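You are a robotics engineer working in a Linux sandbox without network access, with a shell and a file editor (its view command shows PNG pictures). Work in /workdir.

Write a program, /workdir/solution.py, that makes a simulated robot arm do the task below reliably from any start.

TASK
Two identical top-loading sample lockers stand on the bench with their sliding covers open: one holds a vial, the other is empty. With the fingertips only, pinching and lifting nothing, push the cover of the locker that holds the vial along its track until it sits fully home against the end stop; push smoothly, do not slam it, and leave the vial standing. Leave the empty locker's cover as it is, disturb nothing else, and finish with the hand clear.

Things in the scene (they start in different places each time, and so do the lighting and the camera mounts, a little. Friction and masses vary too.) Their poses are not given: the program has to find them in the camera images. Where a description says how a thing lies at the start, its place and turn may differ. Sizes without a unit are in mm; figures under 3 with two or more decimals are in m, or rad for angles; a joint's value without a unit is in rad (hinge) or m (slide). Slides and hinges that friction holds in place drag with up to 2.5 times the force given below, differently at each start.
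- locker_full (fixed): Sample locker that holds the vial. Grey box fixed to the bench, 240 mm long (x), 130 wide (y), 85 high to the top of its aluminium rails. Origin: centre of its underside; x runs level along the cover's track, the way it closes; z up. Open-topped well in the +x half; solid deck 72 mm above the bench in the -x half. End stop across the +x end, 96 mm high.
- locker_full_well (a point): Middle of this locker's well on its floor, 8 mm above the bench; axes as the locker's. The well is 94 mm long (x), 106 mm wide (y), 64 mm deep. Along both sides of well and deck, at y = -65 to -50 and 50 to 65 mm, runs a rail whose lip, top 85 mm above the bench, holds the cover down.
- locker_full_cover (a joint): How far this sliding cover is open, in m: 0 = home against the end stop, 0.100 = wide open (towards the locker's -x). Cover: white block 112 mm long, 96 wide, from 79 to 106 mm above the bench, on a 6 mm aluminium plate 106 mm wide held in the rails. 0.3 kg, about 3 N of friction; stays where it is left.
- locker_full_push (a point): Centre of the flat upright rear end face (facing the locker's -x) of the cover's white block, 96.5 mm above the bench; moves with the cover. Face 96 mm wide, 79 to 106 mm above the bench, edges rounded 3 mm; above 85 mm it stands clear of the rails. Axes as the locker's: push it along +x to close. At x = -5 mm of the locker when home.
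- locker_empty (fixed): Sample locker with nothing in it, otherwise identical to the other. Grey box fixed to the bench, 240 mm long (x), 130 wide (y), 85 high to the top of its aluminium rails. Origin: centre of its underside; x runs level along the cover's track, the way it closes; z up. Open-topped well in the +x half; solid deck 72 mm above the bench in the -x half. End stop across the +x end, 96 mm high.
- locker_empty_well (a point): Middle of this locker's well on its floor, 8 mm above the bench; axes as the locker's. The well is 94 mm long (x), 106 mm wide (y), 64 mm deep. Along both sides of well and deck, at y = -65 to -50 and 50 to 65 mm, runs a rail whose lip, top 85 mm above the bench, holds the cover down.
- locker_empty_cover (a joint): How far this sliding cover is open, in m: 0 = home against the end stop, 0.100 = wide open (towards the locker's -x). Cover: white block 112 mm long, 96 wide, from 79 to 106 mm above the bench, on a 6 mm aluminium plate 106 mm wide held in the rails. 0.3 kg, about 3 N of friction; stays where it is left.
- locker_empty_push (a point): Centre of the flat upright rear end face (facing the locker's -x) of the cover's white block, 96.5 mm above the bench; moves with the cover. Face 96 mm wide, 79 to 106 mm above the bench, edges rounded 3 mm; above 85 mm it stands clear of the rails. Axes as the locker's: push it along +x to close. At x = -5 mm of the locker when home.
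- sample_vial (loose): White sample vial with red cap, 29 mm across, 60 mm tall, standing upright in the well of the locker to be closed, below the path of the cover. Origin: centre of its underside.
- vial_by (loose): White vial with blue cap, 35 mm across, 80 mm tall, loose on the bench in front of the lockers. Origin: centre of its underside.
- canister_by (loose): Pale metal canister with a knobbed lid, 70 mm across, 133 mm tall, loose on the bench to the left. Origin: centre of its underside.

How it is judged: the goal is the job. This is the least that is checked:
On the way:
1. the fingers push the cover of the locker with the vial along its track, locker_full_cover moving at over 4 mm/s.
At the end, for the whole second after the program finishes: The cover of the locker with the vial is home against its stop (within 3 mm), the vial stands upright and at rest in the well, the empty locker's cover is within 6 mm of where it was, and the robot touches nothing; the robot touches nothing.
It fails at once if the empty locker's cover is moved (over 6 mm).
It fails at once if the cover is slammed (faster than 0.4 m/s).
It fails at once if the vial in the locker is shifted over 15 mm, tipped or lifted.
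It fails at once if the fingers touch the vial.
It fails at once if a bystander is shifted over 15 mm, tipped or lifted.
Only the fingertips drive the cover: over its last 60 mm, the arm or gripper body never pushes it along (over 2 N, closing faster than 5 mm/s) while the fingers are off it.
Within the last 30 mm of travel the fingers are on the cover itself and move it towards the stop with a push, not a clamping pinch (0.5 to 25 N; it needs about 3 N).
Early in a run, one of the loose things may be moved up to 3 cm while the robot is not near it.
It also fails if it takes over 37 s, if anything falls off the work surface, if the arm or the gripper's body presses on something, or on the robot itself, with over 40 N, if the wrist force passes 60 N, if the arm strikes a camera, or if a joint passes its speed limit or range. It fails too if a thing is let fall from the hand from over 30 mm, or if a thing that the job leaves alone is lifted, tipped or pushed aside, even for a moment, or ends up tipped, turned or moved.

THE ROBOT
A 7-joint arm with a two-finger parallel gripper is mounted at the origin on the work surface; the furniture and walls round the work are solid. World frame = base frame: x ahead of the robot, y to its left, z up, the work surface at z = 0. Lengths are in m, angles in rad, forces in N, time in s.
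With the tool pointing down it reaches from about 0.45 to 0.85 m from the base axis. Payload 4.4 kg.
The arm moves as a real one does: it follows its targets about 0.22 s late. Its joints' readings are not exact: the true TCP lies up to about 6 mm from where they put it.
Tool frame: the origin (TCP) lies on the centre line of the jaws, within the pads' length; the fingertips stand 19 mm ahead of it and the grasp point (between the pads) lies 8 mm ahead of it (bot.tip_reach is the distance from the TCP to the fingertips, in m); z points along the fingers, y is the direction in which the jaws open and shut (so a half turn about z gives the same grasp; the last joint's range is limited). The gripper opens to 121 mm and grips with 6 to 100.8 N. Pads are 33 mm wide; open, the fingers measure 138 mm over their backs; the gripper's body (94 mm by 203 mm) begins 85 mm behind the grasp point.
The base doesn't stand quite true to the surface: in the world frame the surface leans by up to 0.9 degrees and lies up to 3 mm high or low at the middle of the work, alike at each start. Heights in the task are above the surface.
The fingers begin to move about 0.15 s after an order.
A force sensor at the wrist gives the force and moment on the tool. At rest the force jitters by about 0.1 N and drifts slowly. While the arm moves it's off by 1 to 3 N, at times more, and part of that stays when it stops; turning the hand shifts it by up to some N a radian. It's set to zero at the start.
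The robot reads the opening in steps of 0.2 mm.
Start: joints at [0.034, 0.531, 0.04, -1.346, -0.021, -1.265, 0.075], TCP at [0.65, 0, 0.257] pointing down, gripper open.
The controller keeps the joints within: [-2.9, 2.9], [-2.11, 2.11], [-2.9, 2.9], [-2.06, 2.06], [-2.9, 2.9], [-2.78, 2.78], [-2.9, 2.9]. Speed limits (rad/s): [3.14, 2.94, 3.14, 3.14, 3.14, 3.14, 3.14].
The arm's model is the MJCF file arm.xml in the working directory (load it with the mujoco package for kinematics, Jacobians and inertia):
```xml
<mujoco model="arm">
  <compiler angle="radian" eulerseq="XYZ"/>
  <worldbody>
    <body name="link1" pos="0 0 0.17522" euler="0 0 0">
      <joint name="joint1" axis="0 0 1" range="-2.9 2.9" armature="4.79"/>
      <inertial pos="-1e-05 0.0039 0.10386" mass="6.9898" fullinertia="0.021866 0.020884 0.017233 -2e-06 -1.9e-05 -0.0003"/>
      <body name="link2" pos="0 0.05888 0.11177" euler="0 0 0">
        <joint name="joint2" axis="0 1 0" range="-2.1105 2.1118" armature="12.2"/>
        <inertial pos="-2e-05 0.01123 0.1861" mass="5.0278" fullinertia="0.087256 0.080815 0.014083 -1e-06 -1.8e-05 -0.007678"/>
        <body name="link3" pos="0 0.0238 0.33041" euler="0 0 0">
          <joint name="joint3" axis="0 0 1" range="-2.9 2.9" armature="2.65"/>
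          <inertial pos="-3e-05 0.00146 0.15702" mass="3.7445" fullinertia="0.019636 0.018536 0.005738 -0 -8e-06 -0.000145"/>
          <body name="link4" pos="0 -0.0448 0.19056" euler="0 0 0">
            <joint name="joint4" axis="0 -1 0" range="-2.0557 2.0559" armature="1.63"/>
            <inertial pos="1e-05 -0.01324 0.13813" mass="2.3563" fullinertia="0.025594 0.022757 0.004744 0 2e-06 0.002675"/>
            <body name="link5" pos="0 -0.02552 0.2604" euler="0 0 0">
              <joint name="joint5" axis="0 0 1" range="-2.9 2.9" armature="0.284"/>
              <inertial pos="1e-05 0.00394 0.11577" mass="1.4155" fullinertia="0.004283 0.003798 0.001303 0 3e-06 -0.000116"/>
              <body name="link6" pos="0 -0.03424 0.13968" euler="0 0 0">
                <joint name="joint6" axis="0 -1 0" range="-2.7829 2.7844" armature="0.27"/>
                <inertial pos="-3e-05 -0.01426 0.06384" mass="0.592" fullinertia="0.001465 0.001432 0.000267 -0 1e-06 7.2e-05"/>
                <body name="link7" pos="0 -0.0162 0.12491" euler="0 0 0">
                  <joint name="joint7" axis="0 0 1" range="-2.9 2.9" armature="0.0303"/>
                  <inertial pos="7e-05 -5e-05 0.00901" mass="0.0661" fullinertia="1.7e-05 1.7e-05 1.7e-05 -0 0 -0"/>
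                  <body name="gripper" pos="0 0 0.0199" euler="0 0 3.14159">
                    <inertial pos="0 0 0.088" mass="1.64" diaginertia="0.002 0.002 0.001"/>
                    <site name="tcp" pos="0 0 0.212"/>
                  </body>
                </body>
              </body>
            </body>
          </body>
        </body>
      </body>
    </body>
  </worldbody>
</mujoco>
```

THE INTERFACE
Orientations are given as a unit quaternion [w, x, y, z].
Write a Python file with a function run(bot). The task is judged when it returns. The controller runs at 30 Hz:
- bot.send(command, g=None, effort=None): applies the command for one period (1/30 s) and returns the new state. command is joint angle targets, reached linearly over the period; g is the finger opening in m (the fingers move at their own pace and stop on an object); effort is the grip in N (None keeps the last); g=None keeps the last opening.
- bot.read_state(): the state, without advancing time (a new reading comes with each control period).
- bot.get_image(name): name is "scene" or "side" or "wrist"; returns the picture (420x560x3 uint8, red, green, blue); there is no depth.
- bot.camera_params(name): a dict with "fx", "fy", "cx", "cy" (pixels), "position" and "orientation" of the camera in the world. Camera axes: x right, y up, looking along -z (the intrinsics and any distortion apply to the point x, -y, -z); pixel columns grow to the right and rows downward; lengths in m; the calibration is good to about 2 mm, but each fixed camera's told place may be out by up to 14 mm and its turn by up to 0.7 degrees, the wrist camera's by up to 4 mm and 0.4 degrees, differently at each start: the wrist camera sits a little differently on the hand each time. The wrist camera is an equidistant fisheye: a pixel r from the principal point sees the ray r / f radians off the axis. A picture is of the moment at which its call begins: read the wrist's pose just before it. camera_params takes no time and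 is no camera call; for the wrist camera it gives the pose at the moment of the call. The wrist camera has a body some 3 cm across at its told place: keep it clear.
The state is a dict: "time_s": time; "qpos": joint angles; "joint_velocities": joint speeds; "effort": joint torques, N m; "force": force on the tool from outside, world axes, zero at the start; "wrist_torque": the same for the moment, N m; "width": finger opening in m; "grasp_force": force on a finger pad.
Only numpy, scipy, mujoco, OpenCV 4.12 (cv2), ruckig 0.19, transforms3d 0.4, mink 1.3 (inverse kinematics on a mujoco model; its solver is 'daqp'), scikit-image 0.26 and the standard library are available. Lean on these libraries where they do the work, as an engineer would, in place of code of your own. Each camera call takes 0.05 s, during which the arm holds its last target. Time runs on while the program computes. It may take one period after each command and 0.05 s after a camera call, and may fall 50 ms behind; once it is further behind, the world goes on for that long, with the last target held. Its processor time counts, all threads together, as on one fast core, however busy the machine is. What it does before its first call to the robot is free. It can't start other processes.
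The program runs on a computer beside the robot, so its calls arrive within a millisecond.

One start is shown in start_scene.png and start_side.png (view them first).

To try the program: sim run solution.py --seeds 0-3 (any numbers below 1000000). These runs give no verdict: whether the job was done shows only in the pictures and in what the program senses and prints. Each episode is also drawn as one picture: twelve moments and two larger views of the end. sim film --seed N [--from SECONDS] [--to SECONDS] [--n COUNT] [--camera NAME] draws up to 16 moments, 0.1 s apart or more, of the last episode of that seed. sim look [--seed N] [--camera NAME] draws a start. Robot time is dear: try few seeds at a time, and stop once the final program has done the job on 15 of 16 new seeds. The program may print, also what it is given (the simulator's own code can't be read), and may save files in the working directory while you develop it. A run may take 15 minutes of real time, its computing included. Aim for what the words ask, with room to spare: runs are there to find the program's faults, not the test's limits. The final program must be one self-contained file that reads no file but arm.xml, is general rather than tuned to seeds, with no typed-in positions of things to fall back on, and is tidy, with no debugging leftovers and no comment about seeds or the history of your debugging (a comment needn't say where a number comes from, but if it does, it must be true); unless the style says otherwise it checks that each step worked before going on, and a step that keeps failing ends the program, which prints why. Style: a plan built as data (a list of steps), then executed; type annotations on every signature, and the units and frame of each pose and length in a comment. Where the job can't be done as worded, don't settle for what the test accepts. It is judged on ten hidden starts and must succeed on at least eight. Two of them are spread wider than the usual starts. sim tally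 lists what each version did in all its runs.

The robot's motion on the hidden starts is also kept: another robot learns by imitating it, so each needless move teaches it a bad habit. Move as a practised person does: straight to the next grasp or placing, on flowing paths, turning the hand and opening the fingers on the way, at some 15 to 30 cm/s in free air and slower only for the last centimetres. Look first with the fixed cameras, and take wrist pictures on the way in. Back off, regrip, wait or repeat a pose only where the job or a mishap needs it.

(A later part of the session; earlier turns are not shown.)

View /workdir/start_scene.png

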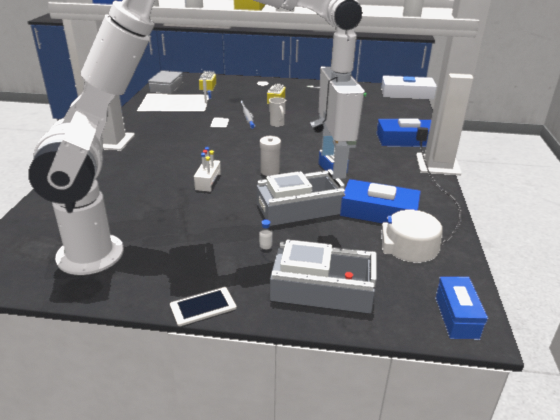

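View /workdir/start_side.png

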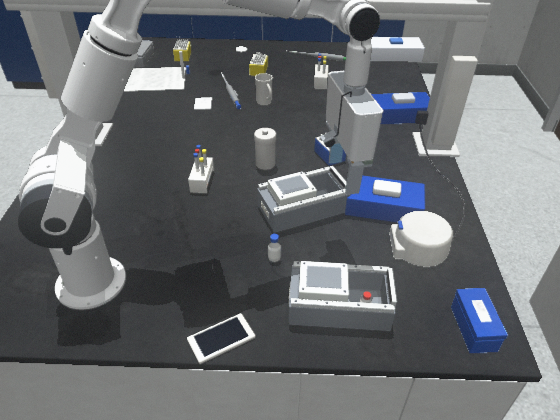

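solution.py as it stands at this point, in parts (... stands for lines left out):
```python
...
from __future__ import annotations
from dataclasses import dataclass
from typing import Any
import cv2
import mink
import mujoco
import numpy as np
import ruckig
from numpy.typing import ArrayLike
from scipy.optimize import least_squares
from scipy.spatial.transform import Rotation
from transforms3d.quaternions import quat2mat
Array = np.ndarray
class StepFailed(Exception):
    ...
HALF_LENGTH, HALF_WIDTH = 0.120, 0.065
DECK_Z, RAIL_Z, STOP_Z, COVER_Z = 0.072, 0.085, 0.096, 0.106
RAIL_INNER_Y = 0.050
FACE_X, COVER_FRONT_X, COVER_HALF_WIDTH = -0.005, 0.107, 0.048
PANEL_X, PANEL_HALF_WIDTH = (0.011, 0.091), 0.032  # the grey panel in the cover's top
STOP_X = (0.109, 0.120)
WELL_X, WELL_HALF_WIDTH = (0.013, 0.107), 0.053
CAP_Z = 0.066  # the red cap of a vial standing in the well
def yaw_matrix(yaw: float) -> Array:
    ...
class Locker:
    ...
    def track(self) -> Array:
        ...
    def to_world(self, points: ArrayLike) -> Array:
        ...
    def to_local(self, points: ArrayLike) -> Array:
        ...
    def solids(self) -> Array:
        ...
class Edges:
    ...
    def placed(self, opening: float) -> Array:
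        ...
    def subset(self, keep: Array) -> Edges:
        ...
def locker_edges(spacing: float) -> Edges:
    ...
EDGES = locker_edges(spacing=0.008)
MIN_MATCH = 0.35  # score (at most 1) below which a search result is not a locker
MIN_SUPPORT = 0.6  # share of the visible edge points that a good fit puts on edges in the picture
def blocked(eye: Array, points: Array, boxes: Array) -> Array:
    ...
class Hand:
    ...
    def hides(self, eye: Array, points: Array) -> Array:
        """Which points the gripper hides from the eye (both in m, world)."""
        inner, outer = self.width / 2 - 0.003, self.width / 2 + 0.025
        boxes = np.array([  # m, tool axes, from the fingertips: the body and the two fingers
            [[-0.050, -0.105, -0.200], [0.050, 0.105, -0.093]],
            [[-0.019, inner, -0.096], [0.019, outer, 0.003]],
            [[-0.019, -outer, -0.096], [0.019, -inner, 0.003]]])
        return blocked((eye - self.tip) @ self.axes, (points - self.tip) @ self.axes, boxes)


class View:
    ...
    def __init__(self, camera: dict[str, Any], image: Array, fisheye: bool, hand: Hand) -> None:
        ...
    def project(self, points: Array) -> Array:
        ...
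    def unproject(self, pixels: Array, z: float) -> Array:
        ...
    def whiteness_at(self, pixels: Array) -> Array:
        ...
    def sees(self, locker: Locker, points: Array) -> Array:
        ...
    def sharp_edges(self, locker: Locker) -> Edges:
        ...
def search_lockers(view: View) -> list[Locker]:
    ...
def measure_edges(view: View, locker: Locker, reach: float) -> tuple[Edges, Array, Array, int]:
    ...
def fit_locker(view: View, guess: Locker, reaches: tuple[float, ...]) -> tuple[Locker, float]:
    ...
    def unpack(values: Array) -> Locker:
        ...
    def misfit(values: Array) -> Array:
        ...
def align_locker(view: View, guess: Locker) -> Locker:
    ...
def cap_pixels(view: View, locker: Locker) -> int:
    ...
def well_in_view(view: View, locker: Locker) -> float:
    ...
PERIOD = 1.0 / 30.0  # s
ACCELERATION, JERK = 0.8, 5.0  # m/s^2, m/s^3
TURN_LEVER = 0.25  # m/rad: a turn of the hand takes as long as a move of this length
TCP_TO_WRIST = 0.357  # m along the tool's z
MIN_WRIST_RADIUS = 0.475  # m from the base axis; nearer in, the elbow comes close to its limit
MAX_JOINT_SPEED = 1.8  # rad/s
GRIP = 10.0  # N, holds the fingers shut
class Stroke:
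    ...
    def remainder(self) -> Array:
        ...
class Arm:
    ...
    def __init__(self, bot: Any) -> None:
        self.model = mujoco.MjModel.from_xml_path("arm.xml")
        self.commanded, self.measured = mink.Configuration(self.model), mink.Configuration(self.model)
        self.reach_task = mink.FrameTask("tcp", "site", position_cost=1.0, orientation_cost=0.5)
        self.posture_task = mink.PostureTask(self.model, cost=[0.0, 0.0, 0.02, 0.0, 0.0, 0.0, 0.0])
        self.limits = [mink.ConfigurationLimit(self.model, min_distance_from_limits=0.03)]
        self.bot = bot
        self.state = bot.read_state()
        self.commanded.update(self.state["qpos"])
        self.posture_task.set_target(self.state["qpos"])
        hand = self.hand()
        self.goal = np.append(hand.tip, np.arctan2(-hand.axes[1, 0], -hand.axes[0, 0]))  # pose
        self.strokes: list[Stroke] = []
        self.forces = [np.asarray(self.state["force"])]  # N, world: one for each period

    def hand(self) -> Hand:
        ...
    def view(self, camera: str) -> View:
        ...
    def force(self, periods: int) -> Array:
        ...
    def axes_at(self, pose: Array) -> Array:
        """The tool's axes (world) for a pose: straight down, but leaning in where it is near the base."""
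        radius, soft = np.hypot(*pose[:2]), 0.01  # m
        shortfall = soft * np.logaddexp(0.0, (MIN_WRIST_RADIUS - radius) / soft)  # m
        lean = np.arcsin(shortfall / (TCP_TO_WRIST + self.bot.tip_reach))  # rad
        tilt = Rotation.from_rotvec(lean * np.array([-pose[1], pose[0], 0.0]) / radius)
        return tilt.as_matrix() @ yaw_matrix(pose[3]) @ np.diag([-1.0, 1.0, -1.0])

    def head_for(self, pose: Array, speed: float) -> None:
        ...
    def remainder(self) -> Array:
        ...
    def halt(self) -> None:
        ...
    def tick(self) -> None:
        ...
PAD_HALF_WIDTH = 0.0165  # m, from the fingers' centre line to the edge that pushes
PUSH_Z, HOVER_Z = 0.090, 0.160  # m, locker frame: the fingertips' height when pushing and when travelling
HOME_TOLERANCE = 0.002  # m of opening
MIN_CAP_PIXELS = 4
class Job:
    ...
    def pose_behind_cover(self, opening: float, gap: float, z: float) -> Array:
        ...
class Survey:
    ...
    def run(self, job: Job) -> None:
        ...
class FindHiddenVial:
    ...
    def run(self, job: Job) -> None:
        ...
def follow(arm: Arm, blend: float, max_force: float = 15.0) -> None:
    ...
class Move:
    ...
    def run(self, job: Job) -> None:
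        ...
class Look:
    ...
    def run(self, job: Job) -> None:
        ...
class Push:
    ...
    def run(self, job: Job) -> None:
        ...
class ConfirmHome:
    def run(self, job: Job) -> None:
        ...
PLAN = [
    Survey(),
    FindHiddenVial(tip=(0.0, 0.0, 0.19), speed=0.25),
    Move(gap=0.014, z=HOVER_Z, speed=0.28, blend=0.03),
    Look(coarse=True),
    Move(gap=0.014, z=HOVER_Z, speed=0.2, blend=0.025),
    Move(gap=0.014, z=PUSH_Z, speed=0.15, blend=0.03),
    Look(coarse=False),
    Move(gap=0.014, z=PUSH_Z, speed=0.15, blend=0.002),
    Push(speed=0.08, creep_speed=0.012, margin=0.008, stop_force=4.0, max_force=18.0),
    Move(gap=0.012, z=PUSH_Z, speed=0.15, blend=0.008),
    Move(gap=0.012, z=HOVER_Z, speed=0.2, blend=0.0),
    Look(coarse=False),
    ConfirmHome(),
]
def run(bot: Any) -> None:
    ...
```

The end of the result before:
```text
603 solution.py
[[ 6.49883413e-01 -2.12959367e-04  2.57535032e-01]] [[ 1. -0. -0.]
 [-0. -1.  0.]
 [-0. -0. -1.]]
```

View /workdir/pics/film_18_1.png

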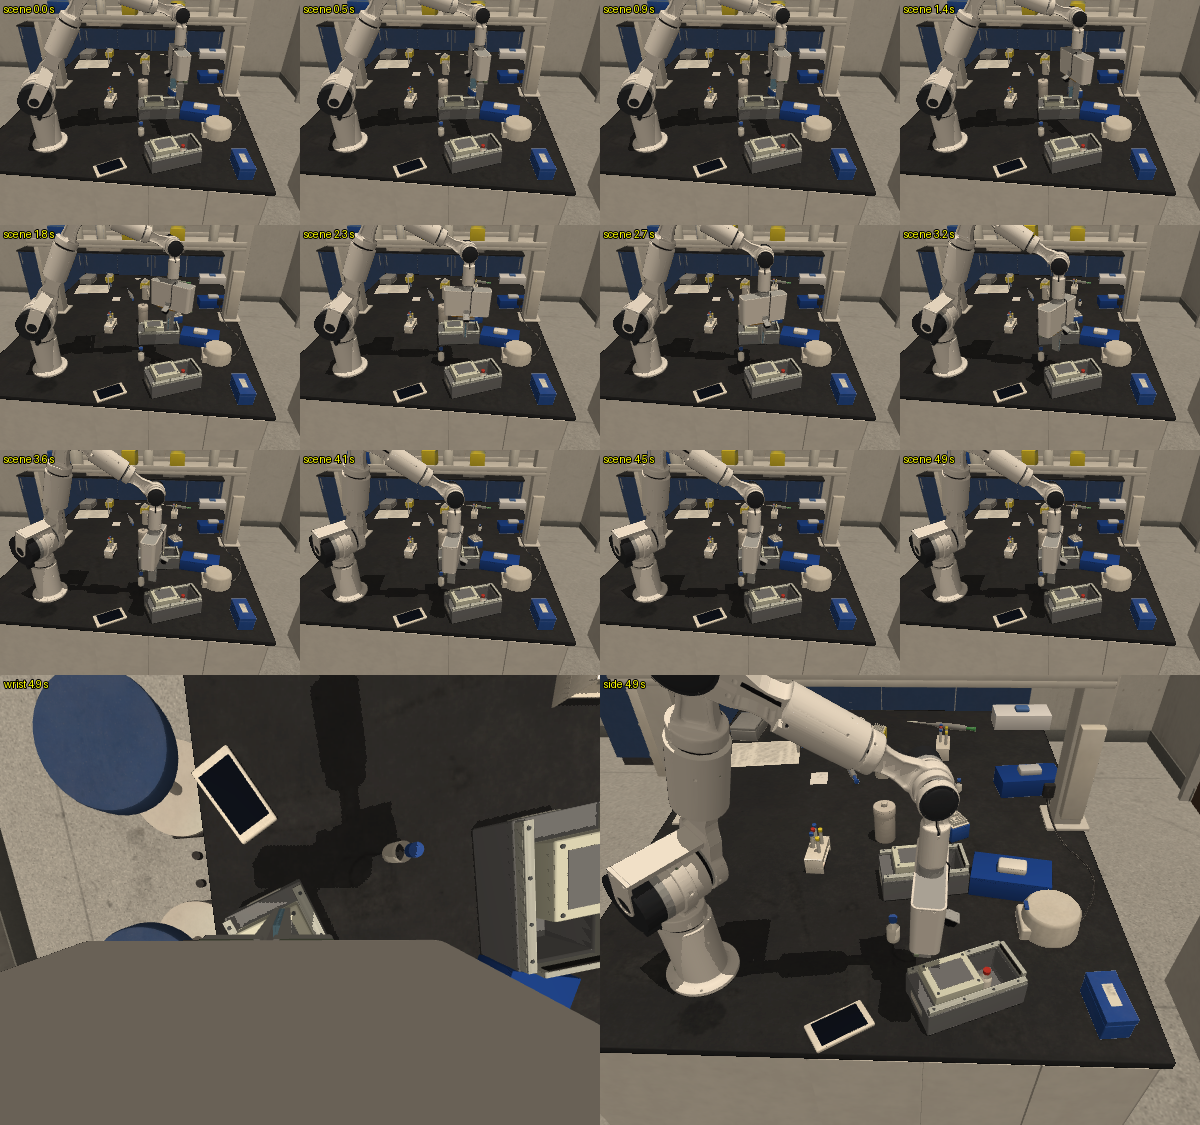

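```bash
cd /workdir; sed -i 's/np.arctan2(-hand.axes\[1, 0\], -hand.axes\[0, 0\])/np.arctan2(hand.axes[1, 0], hand.axes[0, 0])/; s/np.diag(\[-1.0, 1.0, -1.0\])/np.diag([1.0, -1.0, -1.0])/' solution.py; rm dev/log_*; sim run dev/wrap.py --seeds 1-2
```

```text
seed 1: ran (7.38 s, 0.48 s of it while the program computed)
  peaks (forces smoothed over 0.04 s; joint_speed as a share of its limit): {'wrist_N': 12.32, 'joint_speed': 0.19}
  printed:
       survey [ 594.4 -227.4   -0. ] yaw 8.77 open 92.2 True
       wrist t=1.93 [ 592.  -221.3    4.3] yaw 8.32 open 93.8 sup 0.83 tip [-68.8  49.2 176.8]
       wrist t=2.48 [ 593.  -221.2    3.3] yaw 8.37 open 93.6 sup 0.84 tip [-1.273e+02  1.000e-01  1.463e+02]
       wrist t=6.03 [ 591.7 -221.     3.8] yaw 8.49 open 1.0 sup 0.79 tip [-31.3  -0.5 151.7]
       Survey@0.00 FindHiddenVial@0.63 Move@0.63 Look@1.93 Move@1.98 Move@2.02 Look@2.48 Move@2.53 Push@2.77 Move@5.07 Move@5.23 Look@6.03 ConfirmHome@6.08
       /workdir/dev/log_1799218488890632426.pkl
seed 2: ran (7.49 s, 0.49 s of it while the program computed)
  peaks (forces smoothed over 0.04 s; joint_speed as a share of its limit): {'wrist_N': 10.08, 'joint_speed': 0.25}
  printed:
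       survey [557.4 189.5  -0. ] yaw -19.36 open 89.5 True
       wrist t=1.98 [551.8 169.6  -0.9] yaw -20.76 open 90.7 sup 0.91 tip [-57.2 -16.7 180.8]
       wrist t=2.49 [552.3 168.1  -1.8] yaw -20.85 open 90.3 sup 0.87 tip [-124.9    8.1  147.5]
       wrist t=6.14 [5.516e+02 1.695e+02 5.000e-01] yaw -20.73 open 1.2 sup 0.87 tip [-31.7  -0.5 149.9]
       Survey@0.00 FindHiddenVial@0.64 Move@0.64 Look@1.98 Move@2.02 Move@2.02 Look@2.49 Move@2.54 Push@2.77 Move@5.14 Move@5.34 Look@6.14 ConfirmHome@6.19
       /workdir/dev/log_1799218490386483396.pkl
seed 1 drawn, picture: /workdir/pics/film_20_1.png
seed 2 drawn, picture: /workdir/pics/film_20_2.png
2 run
```

```bash
cd /workdir/dev; cat > an.py <<'E'
import pickle,sys,glob,os
sys.path.insert(0,'..'); os.chdir('/workdir')
from solution import *
import solution as S
m=mujoco.MjModel.from_xml_path('arm.xml');d=mujoco.MjData(m)
def fk(q):
    d.qpos[:]=q;mujoco.mj_kinematics(m,d);R=d.site_xmat[0].reshape(3,3);return d.site_xpos[0]+.019*R[:,2]
def overlay(L,k):
    i,o,yaw,op,sup,tip,ax,w,g=L['fits'][k]; n,p,im,st=L['pics'][i]; v=View(p,im,True,Hand(tip,ax,w)); l=Locker(o,yaw,op)
    e=v.sharp_edges(l); px=v.project(l.to_world(e.placed(op)))
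    big=cv2.resize(im,None,fx=3,fy=3,interpolation=cv2.INTER_CUBIC)
    for x,y in px: cv2.circle(big,(round(3*x+1),round(3*y+1)),2,(255,0,255),-1)
    return big[:840,480:1200]
if __name__=='__main__':
  fs=sorted(glob.glob('dev/log_*'))[-int(sys.argv[1]):]
  Ls=[pickle.load(open(f,'rb')) for f in fs]
  cv2.imwrite('dev/z.png',np.vstack([np.hstack([overlay(L,k) for k in (0,1,-1)]) for L in Ls])[...,::-1])
  L=Ls[0]; _,o,yaw,op,*_=L['fits'][1]; l=Locker(o,yaw,op)
  for q,st in L['log']:
    if st['time_s']>1.8: print('%.2f'%st['time_s'],np.round(l.to_local(fk(q))*1e3,1),np.round(l.to_local(fk(st['qpos']))*1e3,1),np.round(st['force']@yaw_matrix(yaw),1),st['width'],round(st['grasp_force'],1))
E
python an.py 2
```

View /workdir/dev/z.png

View /workdir/pics/film_20_2.png

```text
Traceback (most recent call last):
  File "/workdir/dev/an.py", line 3, in <module>
    from solution import *
ModuleNotFoundError: No module named 'solution'
```

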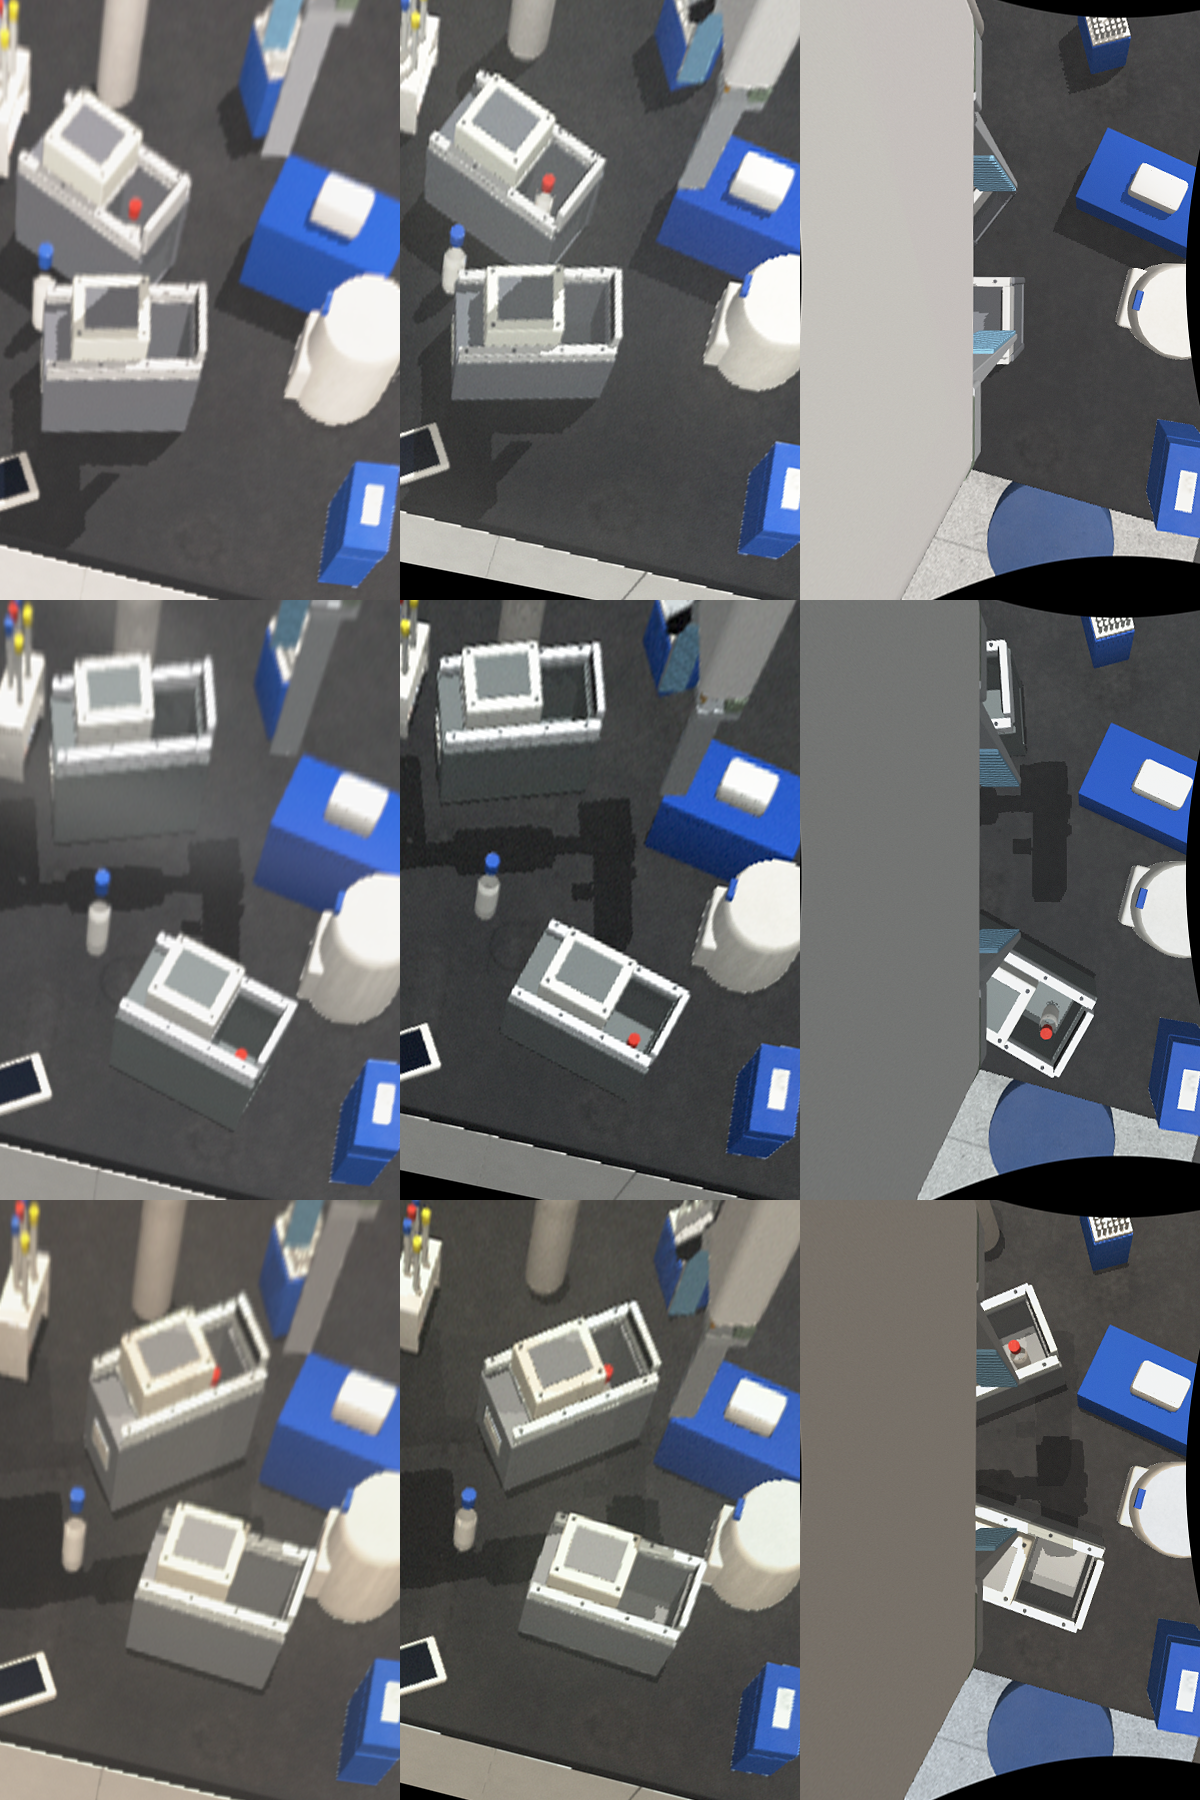

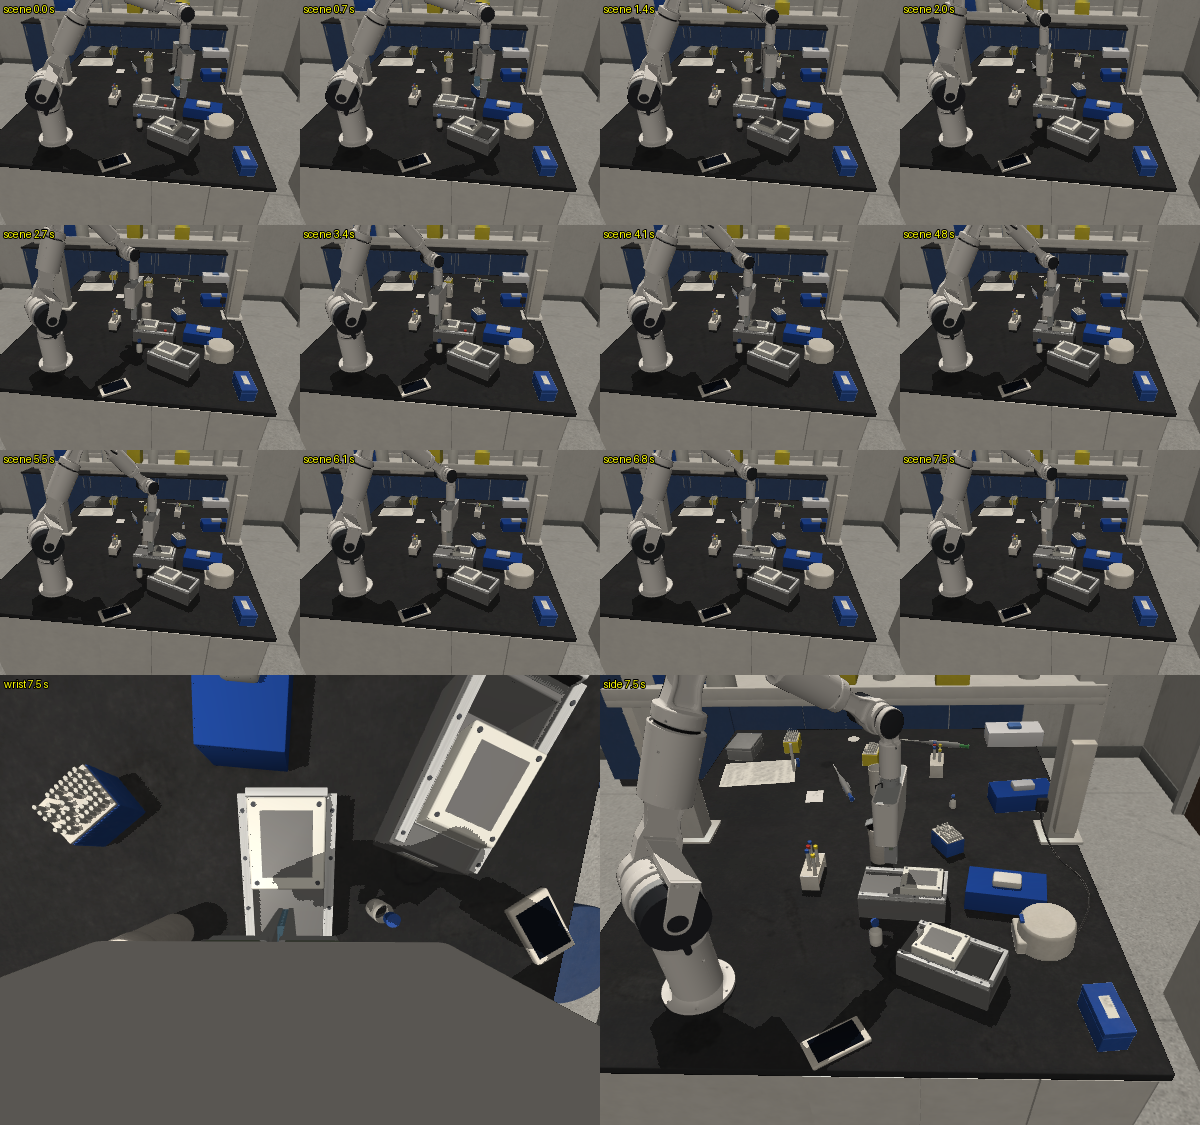

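```bash
cd /workdir/dev; sed -i "s#insert(0,'..')#insert(0,'/workdir')#" an.py; python an.py 2
```

View /workdir/dev/z.png

```text
1.83 [-91.7  28.6 169.6] [-50.7  68.5 184.7] [0.2 0.5 1.1] 0.000549 0.0
1.87 [-97.6  22.6 167.4] [-57.   62.1 182.4] [0.1 0.5 1.7] 0.000549 0.0
1.90 [-103.1   17.   165.4] [-63.4  55.7 180.1] [0.6 0.3 0.7] 0.000549 0.0
1.93 [-108.2   11.9  163.6] [-69.7  49.3 177.8] [ 1.1  0.4 -0.3] 0.000549 0.0
2.02 [-112.6    7.5  162. ] [-85.2  33.9 172.3] [-0.7 -0.6 -0.7] 0.000549 0.0
2.05 [-116.5    3.8  160.7] [-90.7  28.5 170.4] [-1.  -0.9 -0.3] 0.000549 0.0
2.08 [-119.9    1.   159.6] [-95.6  23.9 168.7] [ 0.1  0.1 -0.4] 0.000549 0.0
2.12 [-122.9   -0.7  158.6] [-99.8  19.7 167.1] [-0.4 -0.  -0.4] 0.000549 0.0
2.15 [-125.3   -1.6  157.4] [-103.8   15.8  165.7] [ 0.2  0.6 -0.4] 0.000549 0.0
2.18 [-127.3   -1.8  155.7] [-107.6   12.2  164.4] [ 0.4  0.1 -0.5] 0.000549 0.0
2.22 [-128.7   -1.4  153.4] [-111.2    9.   163. ] [ 0.5 -0.5 -0.4] 0.000549 0.0
2.25 [-129.6   -0.8  150.3] [-114.6    6.2  161.8] [ 0.6 -0.3 -0.1] 0.000549 0.0
2.28 [-130.1   -0.3  146.4] [-117.7    4.   160.4] [ 0.1 -0.4  0.6] 0.000549 0.0
2.32 [-130.3    0.   142. ] [-120.3    2.3  158.9] [-0.1 -0.4  0.6] 0.000549 0.0
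2.35 [-1.303e+02  1.000e-01  1.371e+02] [-122.6    1.2  157.2] [-0.2 -0.3  0.5] 0.000549 0.0
2.38 [-1.303e+02  1.000e-01  1.321e+02] [-124.3    0.5  155.2] [-0.2 -0.   0.9] 0.000549 0.0
2.42 [-1.303e+02  1.000e-01  1.271e+02] [-125.7    0.2  152.8] [-0.3 -0.3  1.2] 0.000549 0.0
2.45 [-1.303e+02  1.000e-01  1.221e+02] [-1.266e+02  1.000e-01  1.498e+02] [-0.3 -0.2  1. ] 0.000549 0.0
2.48 [-1.303e+02  1.000e-01  1.171e+02] [-1.273e+02  1.000e-01  1.463e+02] [0.1 0.2 0.6] 0.000549 0.0
2.57 [-1.303e+02  1.000e-01  1.121e+02] [-128.4    0.4  135.7] [ 0.3  0.3 -0.5] 0.000549 0.0
2.60 [-1.301e+02  1.000e-01  1.072e+02] [-128.9    0.6  131.3] [-0.   0.6 -0.5] 0.000549 0.0
2.63 [-1.298e+02  1.000e-01  1.025e+02] [-129.3    0.8  127.3] [0.1 0.5 0. ] 0.000549 0.0
2.67 [-129.4    0.    98.3] [-129.6    0.8  123.5] [-0.   0.3  0.5] 0.000549 0.0
2.70 [-129.2    0.    95. ] [-129.6    0.8  119.8] [-0.  -0.   0.6] 0.000549 0.0
2.73 [-129.1    0.    92.7] [-129.5    0.6  115.9] [-0.1  0.2  0.4] 0.000549 0.0
2.77 [-129.1   -0.    91.2] [-129.3    0.5  112. ] [-0.1  0.3  0.4] 0.000549 0.0
2.80 [-129.    -0.    90.4] [-129.3    0.4  108.1] [0.1 0.2 0.2] 0.000549 0.0
2.83 [-128.8   -0.    90.1] [-129.3    0.4  104.4] [ 0.4  0.2 -0.3] 0.000549 0.0
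2.87 [-128.2   -0.    90. ] [-129.3    0.4  101. ] [ 0.3  0.5 -0.6] 0.000549 0.0
2.90 [-127.1   -0.    90. ] [-129.4    0.4   98.2] [-0.2  0.4 -0.8] 0.000549 0.0
2.93 [-125.3   -0.    90. ] [-129.5    0.4   95.9] [-0.3  0.3 -0.5] 0.000549 0.0
2.97 [-123.1   -0.    90. ] [-129.4    0.4   94.1] [-0.4  0.4 -0.6] 0.000549 0.0
3.00 [-120.5   -0.    90. ] [-129.1    0.2   92.9] [-0.6  0.2 -0.5] 0.000549 0.0
3.03 [-117.8    0.    90. ] [-128.7    0.    92. ] [-0.1  0.2 -0.2] 0.000549 0.0
3.07 [-115.2    0.    90. ] [-128.1    0.    91.4] [-0.8  0.3 -0.2] 0.000549 0.0
3.10 [-112.5    0.    90. ] [-126.9   -0.    91. ] [-1.   0.4 -0.2] 0.000549 0.0
3.13 [-109.8    0.    90. ] [-125.    -0.2   90.9] [-0.9  0.5  0.2] 0.000549 0.0
3.17 [-107.2    0.    90. ] [-122.6   -0.5   90.8] [-0.1  0.1 -0. ] 0.000549 0.0
3.20 [-104.5    0.    90. ] [-120.2   -0.7   90.7] [ 0.4  0.  -0.3] 0.000549 0.0
3.23 [-101.8    0.    90. ] [-117.7   -0.7   90.7] [ 0.4  0.2 -0.4] 0.000549 0.0
3.27 [-99.2   0.   90. ] [-115.3   -0.7   90.6] [ 0.1  0.2 -0.3] 0.000549 0.0
3.30 [-96.5   0.   90. ] [-113.2   -0.6   90.5] [-3.6 -1.7  3.9] 0.000549 1.8
3.33 [-93.8   0.   90. ] [-111.1   -0.6   90.4] [-4.4 -0.5  3.8] 0.000549 1.9
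3.37 [-91.2   0.   90. ] [-108.7   -0.6   90.4] [-4.4 -0.5  4. ] 0.000549 1.9
3.40 [-88.5   0.   90. ] [-106.    -0.5   90.3] [-3.8 -0.7  4.4] 0.000549 1.9
3.43 [-85.8   0.   90. ] [-103.3   -0.5   90.3] [-3.6 -0.5  4.4] 0.000549 1.9
3.47 [-83.2   0.   90. ] [-100.6   -0.5   90.3] [-3.7 -0.6  4.3] 0.000549 1.9
3.50 [-80.5   0.   90. ] [-97.8  -0.5  90.2] [-3.7 -0.5  3.6] 0.000549 1.9
3.53 [-77.8   0.   90. ] [-95.1  -0.4  90.2] [-4.2 -0.5  3.7] 0.000549 1.9
3.57 [-75.2   0.   90. ] [-92.4  -0.4  90.2] [-3.9 -0.9  3.4] 0.000549 1.9
3.60 [-72.5   0.   90. ] [-89.6  -0.4  90.1] [-3.6 -1.1  3.3] 0.000549 1.9
3.63 [-69.8   0.   90. ] [-86.9  -0.4  90.1] [-3.5 -1.2  3.4] 0.000549 1.9
3.67 [-67.2   0.   90. ] [-84.3  -0.3  90.1] [-4.  -0.9  3.6] 0.000549 1.9
3.70 [-64.5   0.   90. ] [-81.6  -0.3  90.1] [-3.8 -1.3  3.3] 0.000549 1.9
3.73 [-61.8   0.   90. ] [-78.9  -0.3  90.1] [-3.5 -1.   3.6] 0.000549 1.9
3.77 [-59.2   0.   90. ] [-76.2  -0.2  90. ] [-3.6 -0.7  3.4] 0.000549 1.9
3.80 [-56.5   0.   90. ] [-73.5  -0.2  90. ] [-3.4 -0.9  3.8] 0.000549 1.9
3.83 [-53.8   0.   90. ] [-70.9  -0.2  90. ] [-3.8 -0.8  3.6] 0.000549 1.9
3.87 [-51.2   0.   90. ] [-68.2  -0.2  90. ] [-3.9 -0.8  3.7] 0.000549 1.9
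3.90 [-48.5   0.   90. ] [-65.5  -0.1  90. ] [-4.1 -0.7  4.1] 0.000549 1.9
3.93 [-45.8   0.   90. ] [-62.9  -0.1  90. ] [-4.1 -0.6  3.5] 0.000549 1.9
3.97 [-43.2   0.   90. ] [-60.2  -0.1  90. ] [-3.9 -0.6  3.3] 0.000549 1.9
4.00 [-40.5   0.   90. ] [-57.5  -0.1  90. ] [-3.9 -0.5  3.7] 0.000549 1.9
4.03 [-37.9   0.   90. ] [-54.9  -0.1  90. ] [-3.9 -0.1  3.8] 0.000549 1.9
4.07 [-35.3  -0.   90. ] [-52.2  -0.   90. ] [-3.5 -0.   4.1] 0.000549 1.9
4.10 [-33.1  -0.   90. ] [-49.5  -0.   90. ] [-3.8 -0.2  3.7] 0.000549 1.9
4.13 [-31.4  -0.   90. ] [-46.9  -0.   90. ] [-3.5 -0.4  4.1] 0.000549 1.9
4.17 [-30.3  -0.   90. ] [-44.2  -0.   90. ] [-3.7 -0.2  4.1] 0.000549 1.9
4.20 [-29.7  -0.   90. ] [-41.7   0.   90. ] [-3.6 -0.5  4.2] 0.000549 1.9
4.23 [-29.3  -0.   90. ] [-39.2   0.   89.9] [-3.1 -0.6  3.7] 0.000549 1.9
4.27 [-28.9  -0.   90. ] [-37.    0.   89.9] [-2.8 -0.4  4. ] 0.000549 1.8
4.30 [-28.5  -0.   90. ] [-35.2   0.1  89.8] [-2.8 -0.1  3.8] 0.000549 1.8
4.33 [-28.1  -0.   90. ] [-33.7   0.1  89.7] [-3.  -0.3  3.9] 0.000549 1.7
4.37 [-27.7  -0.   90. ] [-32.4   0.1  89.7] [-2.9 -0.4  3.9] 0.000549 1.7
4.40 [-27.3  -0.   90. ] [-31.5   0.1  89.7] [-3.2 -0.2  3.7] 0.000549 1.7
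4.43 [-26.9  -0.   90. ] [-30.7   0.1  89.7] [-3.1 -0.5  2.7] 0.000549 1.7
4.47 [-26.5  -0.   90. ] [-30.    0.1  89.8] [-3.1 -0.5  1.8] 0.000549 1.6
4.50 [-26.1  -0.   90. ] [-29.5   0.1  89.8] [-3.1 -0.5  1.8] 0.000549 1.6
4.53 [-25.7  -0.   90. ] [-29.    0.1  89.8] [-3.1 -0.5  1.2] 0.000549 1.6
4.57 [-25.3  -0.   90. ] [-28.5   0.1  89.8] [-3.  -0.4  1. ] 0.000549 1.6
4.60 [-24.9  -0.   90. ] [-28.1   0.1  89.8] [-3.  -0.4  0.8] 0.000549 1.6
4.63 [-24.5  -0.   90. ] [-27.6   0.1  89.8] [-3.  -0.2  0.7] 0.000549 1.6
4.67 [-24.1  -0.   90. ] [-27.2   0.1  89.8] [-3.2 -0.2  0.5] 0.000549 1.6
4.70 [-23.7  -0.   90. ] [-26.7   0.1  89.9] [-3.3 -0.2  0.4] 0.000549 1.6
4.73 [-23.3  -0.   90. ] [-26.3   0.1  89.9] [-3.2  0.1  0.5] 0.000549 1.6
4.77 [-22.9  -0.   90. ] [-25.9   0.1  89.9] [-3.1  0.3  0.5] 0.000549 1.6
4.80 [-22.5  -0.   90. ] [-25.4   0.1  89.9] [-3.   0.4  0.6] 0.000549 1.6
4.83 [-22.1  -0.   90. ] [-25.    0.1  89.9] [-3.1  0.3  0.6] 0.000549 1.6
4.87 [-21.7  -0.   90. ] [-24.5   0.1  89.9] [-2.9  0.2  0.5] 0.000549 1.6
4.90 [-21.3  -0.   90. ] [-24.1   0.1  89.9] [-3.2  0.3  0.6] 0.000549 1.6
4.93 [-20.9  -0.   90. ] [-23.7   0.1  89.9] [-3.3  0.3  0.4] 0.000549 1.6
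4.97 [-20.5  -0.   90. ] [-23.3   0.1  89.9] [-4.3 -0.1  1. ] 0.000549 3.2
5.00 [-20.1  -0.   90. ] [-23.3   0.1  89.9] [-5.9 -0.1  2.4] 0.000549 2.8
5.03 [-19.7  -0.   90. ] [-23.3   0.1  89.9] [-7.2  0.2  3.7] 0.000549 3.7
5.07 [-19.3  -0.   90. ] [-23.3   0.1  89.9] [-8.4  0.1  4.5] 0.000549 4.2
5.10 [-23.3   0.1  89.9] [-23.3   0.1  89.9] [-9.5  0.4  5.1] 0.000549 4.8
5.13 [-23.5   0.1  89.9] [-23.3   0.1  89.9] [-10.3   0.3   6.5] 0.000549 5.4
5.17 [-24.1   0.1  89.9] [-23.3   0.1  89.9] [-10.    0.8   8. ] 0.000549 5.2
5.20 [-25.2   0.1  89.9] [-23.3   0.1  89.9] [-9.8  0.8  7.6] 0.000549 5.1
5.23 [-26.7   0.1  89.9] [-23.3   0.1  89.9] [-7.8 -0.1  6.8] 0.000549 4.1
5.27 [-28.3   0.1  90. ] [-23.3   0.2  89.9] [-7.1 -0.7  6.2] 0.000549 3.7
5.30 [-30.    0.   90.2] [-23.3   0.1  89.9] [-5.  -0.9  4.8] 0.000549 2.6
5.33 [-31.5   0.   90.8] [-23.4   0.1  89.9] [-2.   0.2  2.3] 0.000549 1.1
5.37 [-32.6   0.   92. ] [-23.5   0.1  89.9] [0.7 0.1 0.3] 0.000549 0.0
5.40 [-33.2   0.   93.9] [-24.    0.2  89.9] [ 0.8 -0.1 -0. ] 0.000549 0.0
5.43 [-33.5   0.   96.6] [-25.2   0.4  90. ] [ 0.6  0.  -0.4] 0.000549 0.0
5.47 [-33.5   0.  100.3] [-26.7   0.6  90.3] [ 0.1  0.3 -0.3] 0.000549 0.0
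5.50 [-33.5   0.  104.7] [-28.    0.7  90.9] [-0.4  0.1 -0.6] 0.000549 0.0
5.53 [-33.5   0.  109.9] [-29.1   0.5  92. ] [ 0.4  0.2 -0.6] 0.000549 0.0
5.57 [-33.5   0.  115.5] [-30.    0.5  93.6] [ 0.8  0.3 -0.7] 0.000549 0.0
5.60 [-33.5   0.  121.4] [-31.    0.5  95.8] [-0.1  0.5 -1. ] 0.000549 0.0
5.63 [-33.5   0.  127.5] [-32.    0.6  98.4] [-0.1  0.6 -1.1] 0.000549 0.0
5.67 [-33.5   0.  133.4] [-32.8   0.7 101.8] [-0.3  0.1 -1.4] 0.000549 0.0
5.70 [-33.5   0.  139.1] [-33.2   0.7 105.9] [-0.5  0.1 -1.4] 0.000549 0.0
5.73 [-33.5   0.  144.4] [-33.3   0.5 110.6] [-0.2  0.9 -0.7] 0.000549 0.0
5.77 [-33.5   0.  149. ] [-33.3   0.4 115.7] [ 0.1  0.4 -0.7] 0.000549 0.0
5.80 [-33.5   0.  152.8] [-33.1   0.2 121.1] [ 0.3  0.1 -0.5] 0.000549 0.0
5.83 [-33.5  -0.  155.7] [-33.    0.  126.5] [0.3 0.2 0.1] 0.000549 0.0
5.87 [-33.5  -0.  157.7] [-3.280e+01 -1.000e-01  1.319e+02] [0.4 0.1 0.2] 0.000549 0.0
5.90 [-33.5  -0.  159. ] [-32.7  -0.2 137. ] [-0.2  0.6  0.3] 0.000549 0.0
5.93 [-33.5  -0.  159.7] [-32.6  -0.3 141.7] [0.2 0.3 0.6] 0.000549 0.0
5.97 [-33.5  -0.  159.9] [-32.6  -0.3 145.9] [-0.6  0.2  0.6] 0.000549 0.0
6.00 [-33.5  -0.  160. ] [-32.5  -0.3 149.4] [-0.5 -0.3  1.3] 0.000549 0.0
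6.03 [-33.5  -0.  160. ] [-32.6  -0.3 152.3] [ 0.2 -0.3  1.4] 0.000549 0.0
```

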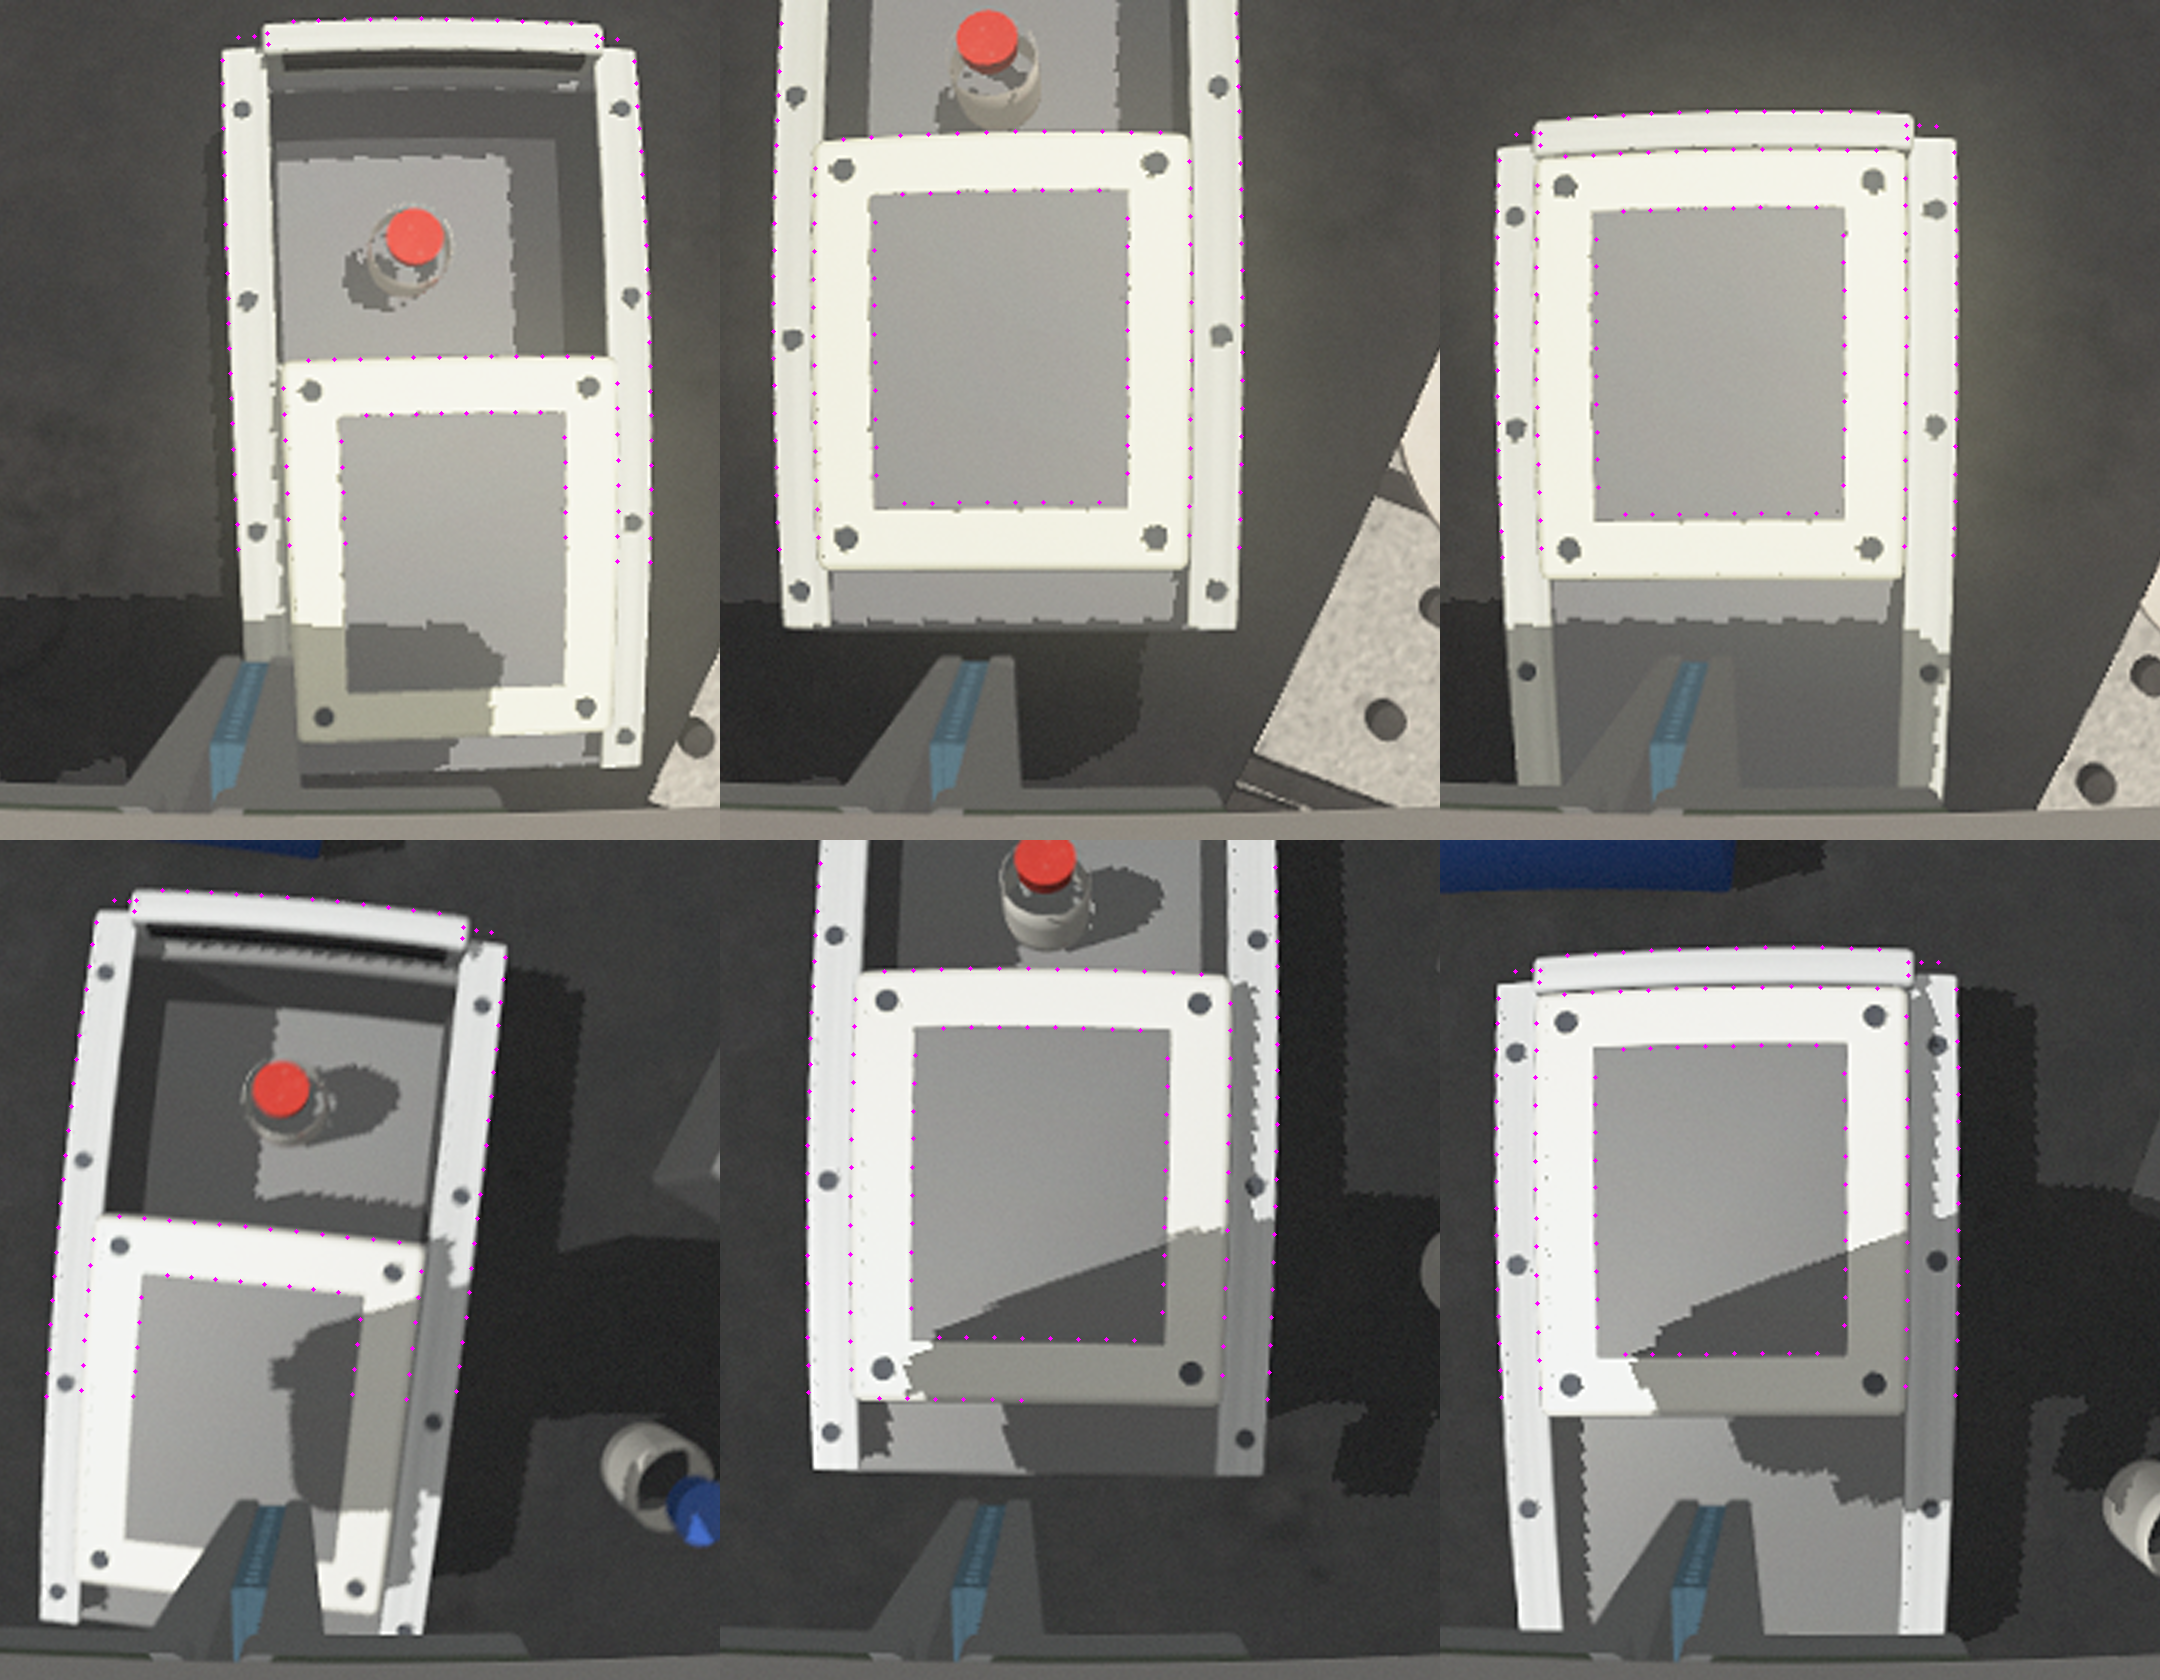

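```bash
cd /workdir; python - <<'E'
s=open('solution.py').read()
def rep(a,b):
    global s
    assert s.count(a)==1,a
    s=s.replace(a,b)
rep("[[-0.050, -0.105, -0.200], [0.050, 0.105, -0.093]]","[[-0.050, -0.105, -0.220], [0.024, 0.105, -0.093]]")
open('solution.py','w').write(s)
E
cat > dev/cal.py <<'E'
import sys; sys.path.insert(0,'/workdir/dev')
from an import *
from collections import defaultdict
R=defaultdict(list)
for f in sorted(glob.glob('dev/log_*')):
    L=pickle.load(open(f,'rb'))
    for k,(i,o,yaw,op,sup,tip,ax,w,g) in enumerate(L['fits']):
        n,p,im,st=L['pics'][i]; v=View(p,im,True,Hand(tip,ax,w)); l,sup=fit_locker(v,Locker(o,yaw,op),(4,2,2))
        if k==len(L['fits'])-1: print('home',round(l.opening*1e3,2),round(sup,2),end='; ')
        e,px,nr,_=measure_edges(v,l,6.)
        for P,P0,b,c,q in zip(e.placed(l.opening),e.points,e.to_bright,e.on_cover,px):
            Q=l.to_local(v.unproject(q[None],l.origin[2]+P[2]))[0]; a=int(abs(b[1])>.5)
            R[('xy'[a],round(P0[a]*1e3,1),round(P0[2]*1e3))].append((Q[a]-P[a])*1e3)
print()
for k in sorted(R): print(k,len(R[k]),np.round(np.percentile(R[k],[25,50,75]),2))
E
python dev/cal.py
```

```text
home 1.31 0.81; home 1.25 0.88; 
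('x', np.float64(-120.0), 85) 8 [-0.14 -0.01  0.19]
('x', np.float64(-5.0), 106) 56 [-0.21 -0.1   0.11]
('x', np.float64(11.0), 106) 39 [-1.32 -1.11 -0.92]
('x', np.float64(91.0), 106) 48 [0.17 0.71 0.83]
('x', np.float64(107.0), 106) 72 [-0.04  0.05  0.23]
('x', np.float64(120.0), 85) 16 [-3.79 -3.61 -3.46]
('x', np.float64(120.0), 96) 48 [-0.1  -0.01  0.06]
('y', np.float64(-65.0), 85) 151 [-0.1   0.03  0.15]
('y', np.float64(-50.0), 96) 8 [-1.7  -1.5  -1.45]
('y', np.float64(-48.0), 106) 80 [0.27 0.52 0.78]
('y', np.float64(-32.0), 106) 57 [-0.75 -0.6  -0.36]
('y', np.float64(32.0), 106) 58 [0.37 0.73 1.15]
('y', np.float64(48.0), 106) 80 [-0.91 -0.62 -0.17]
('y', np.float64(50.0), 96) 8 [1.65 1.77 1.88]
('y', np.float64(65.0), 85) 146 [-0.19 -0.04  0.13]
```

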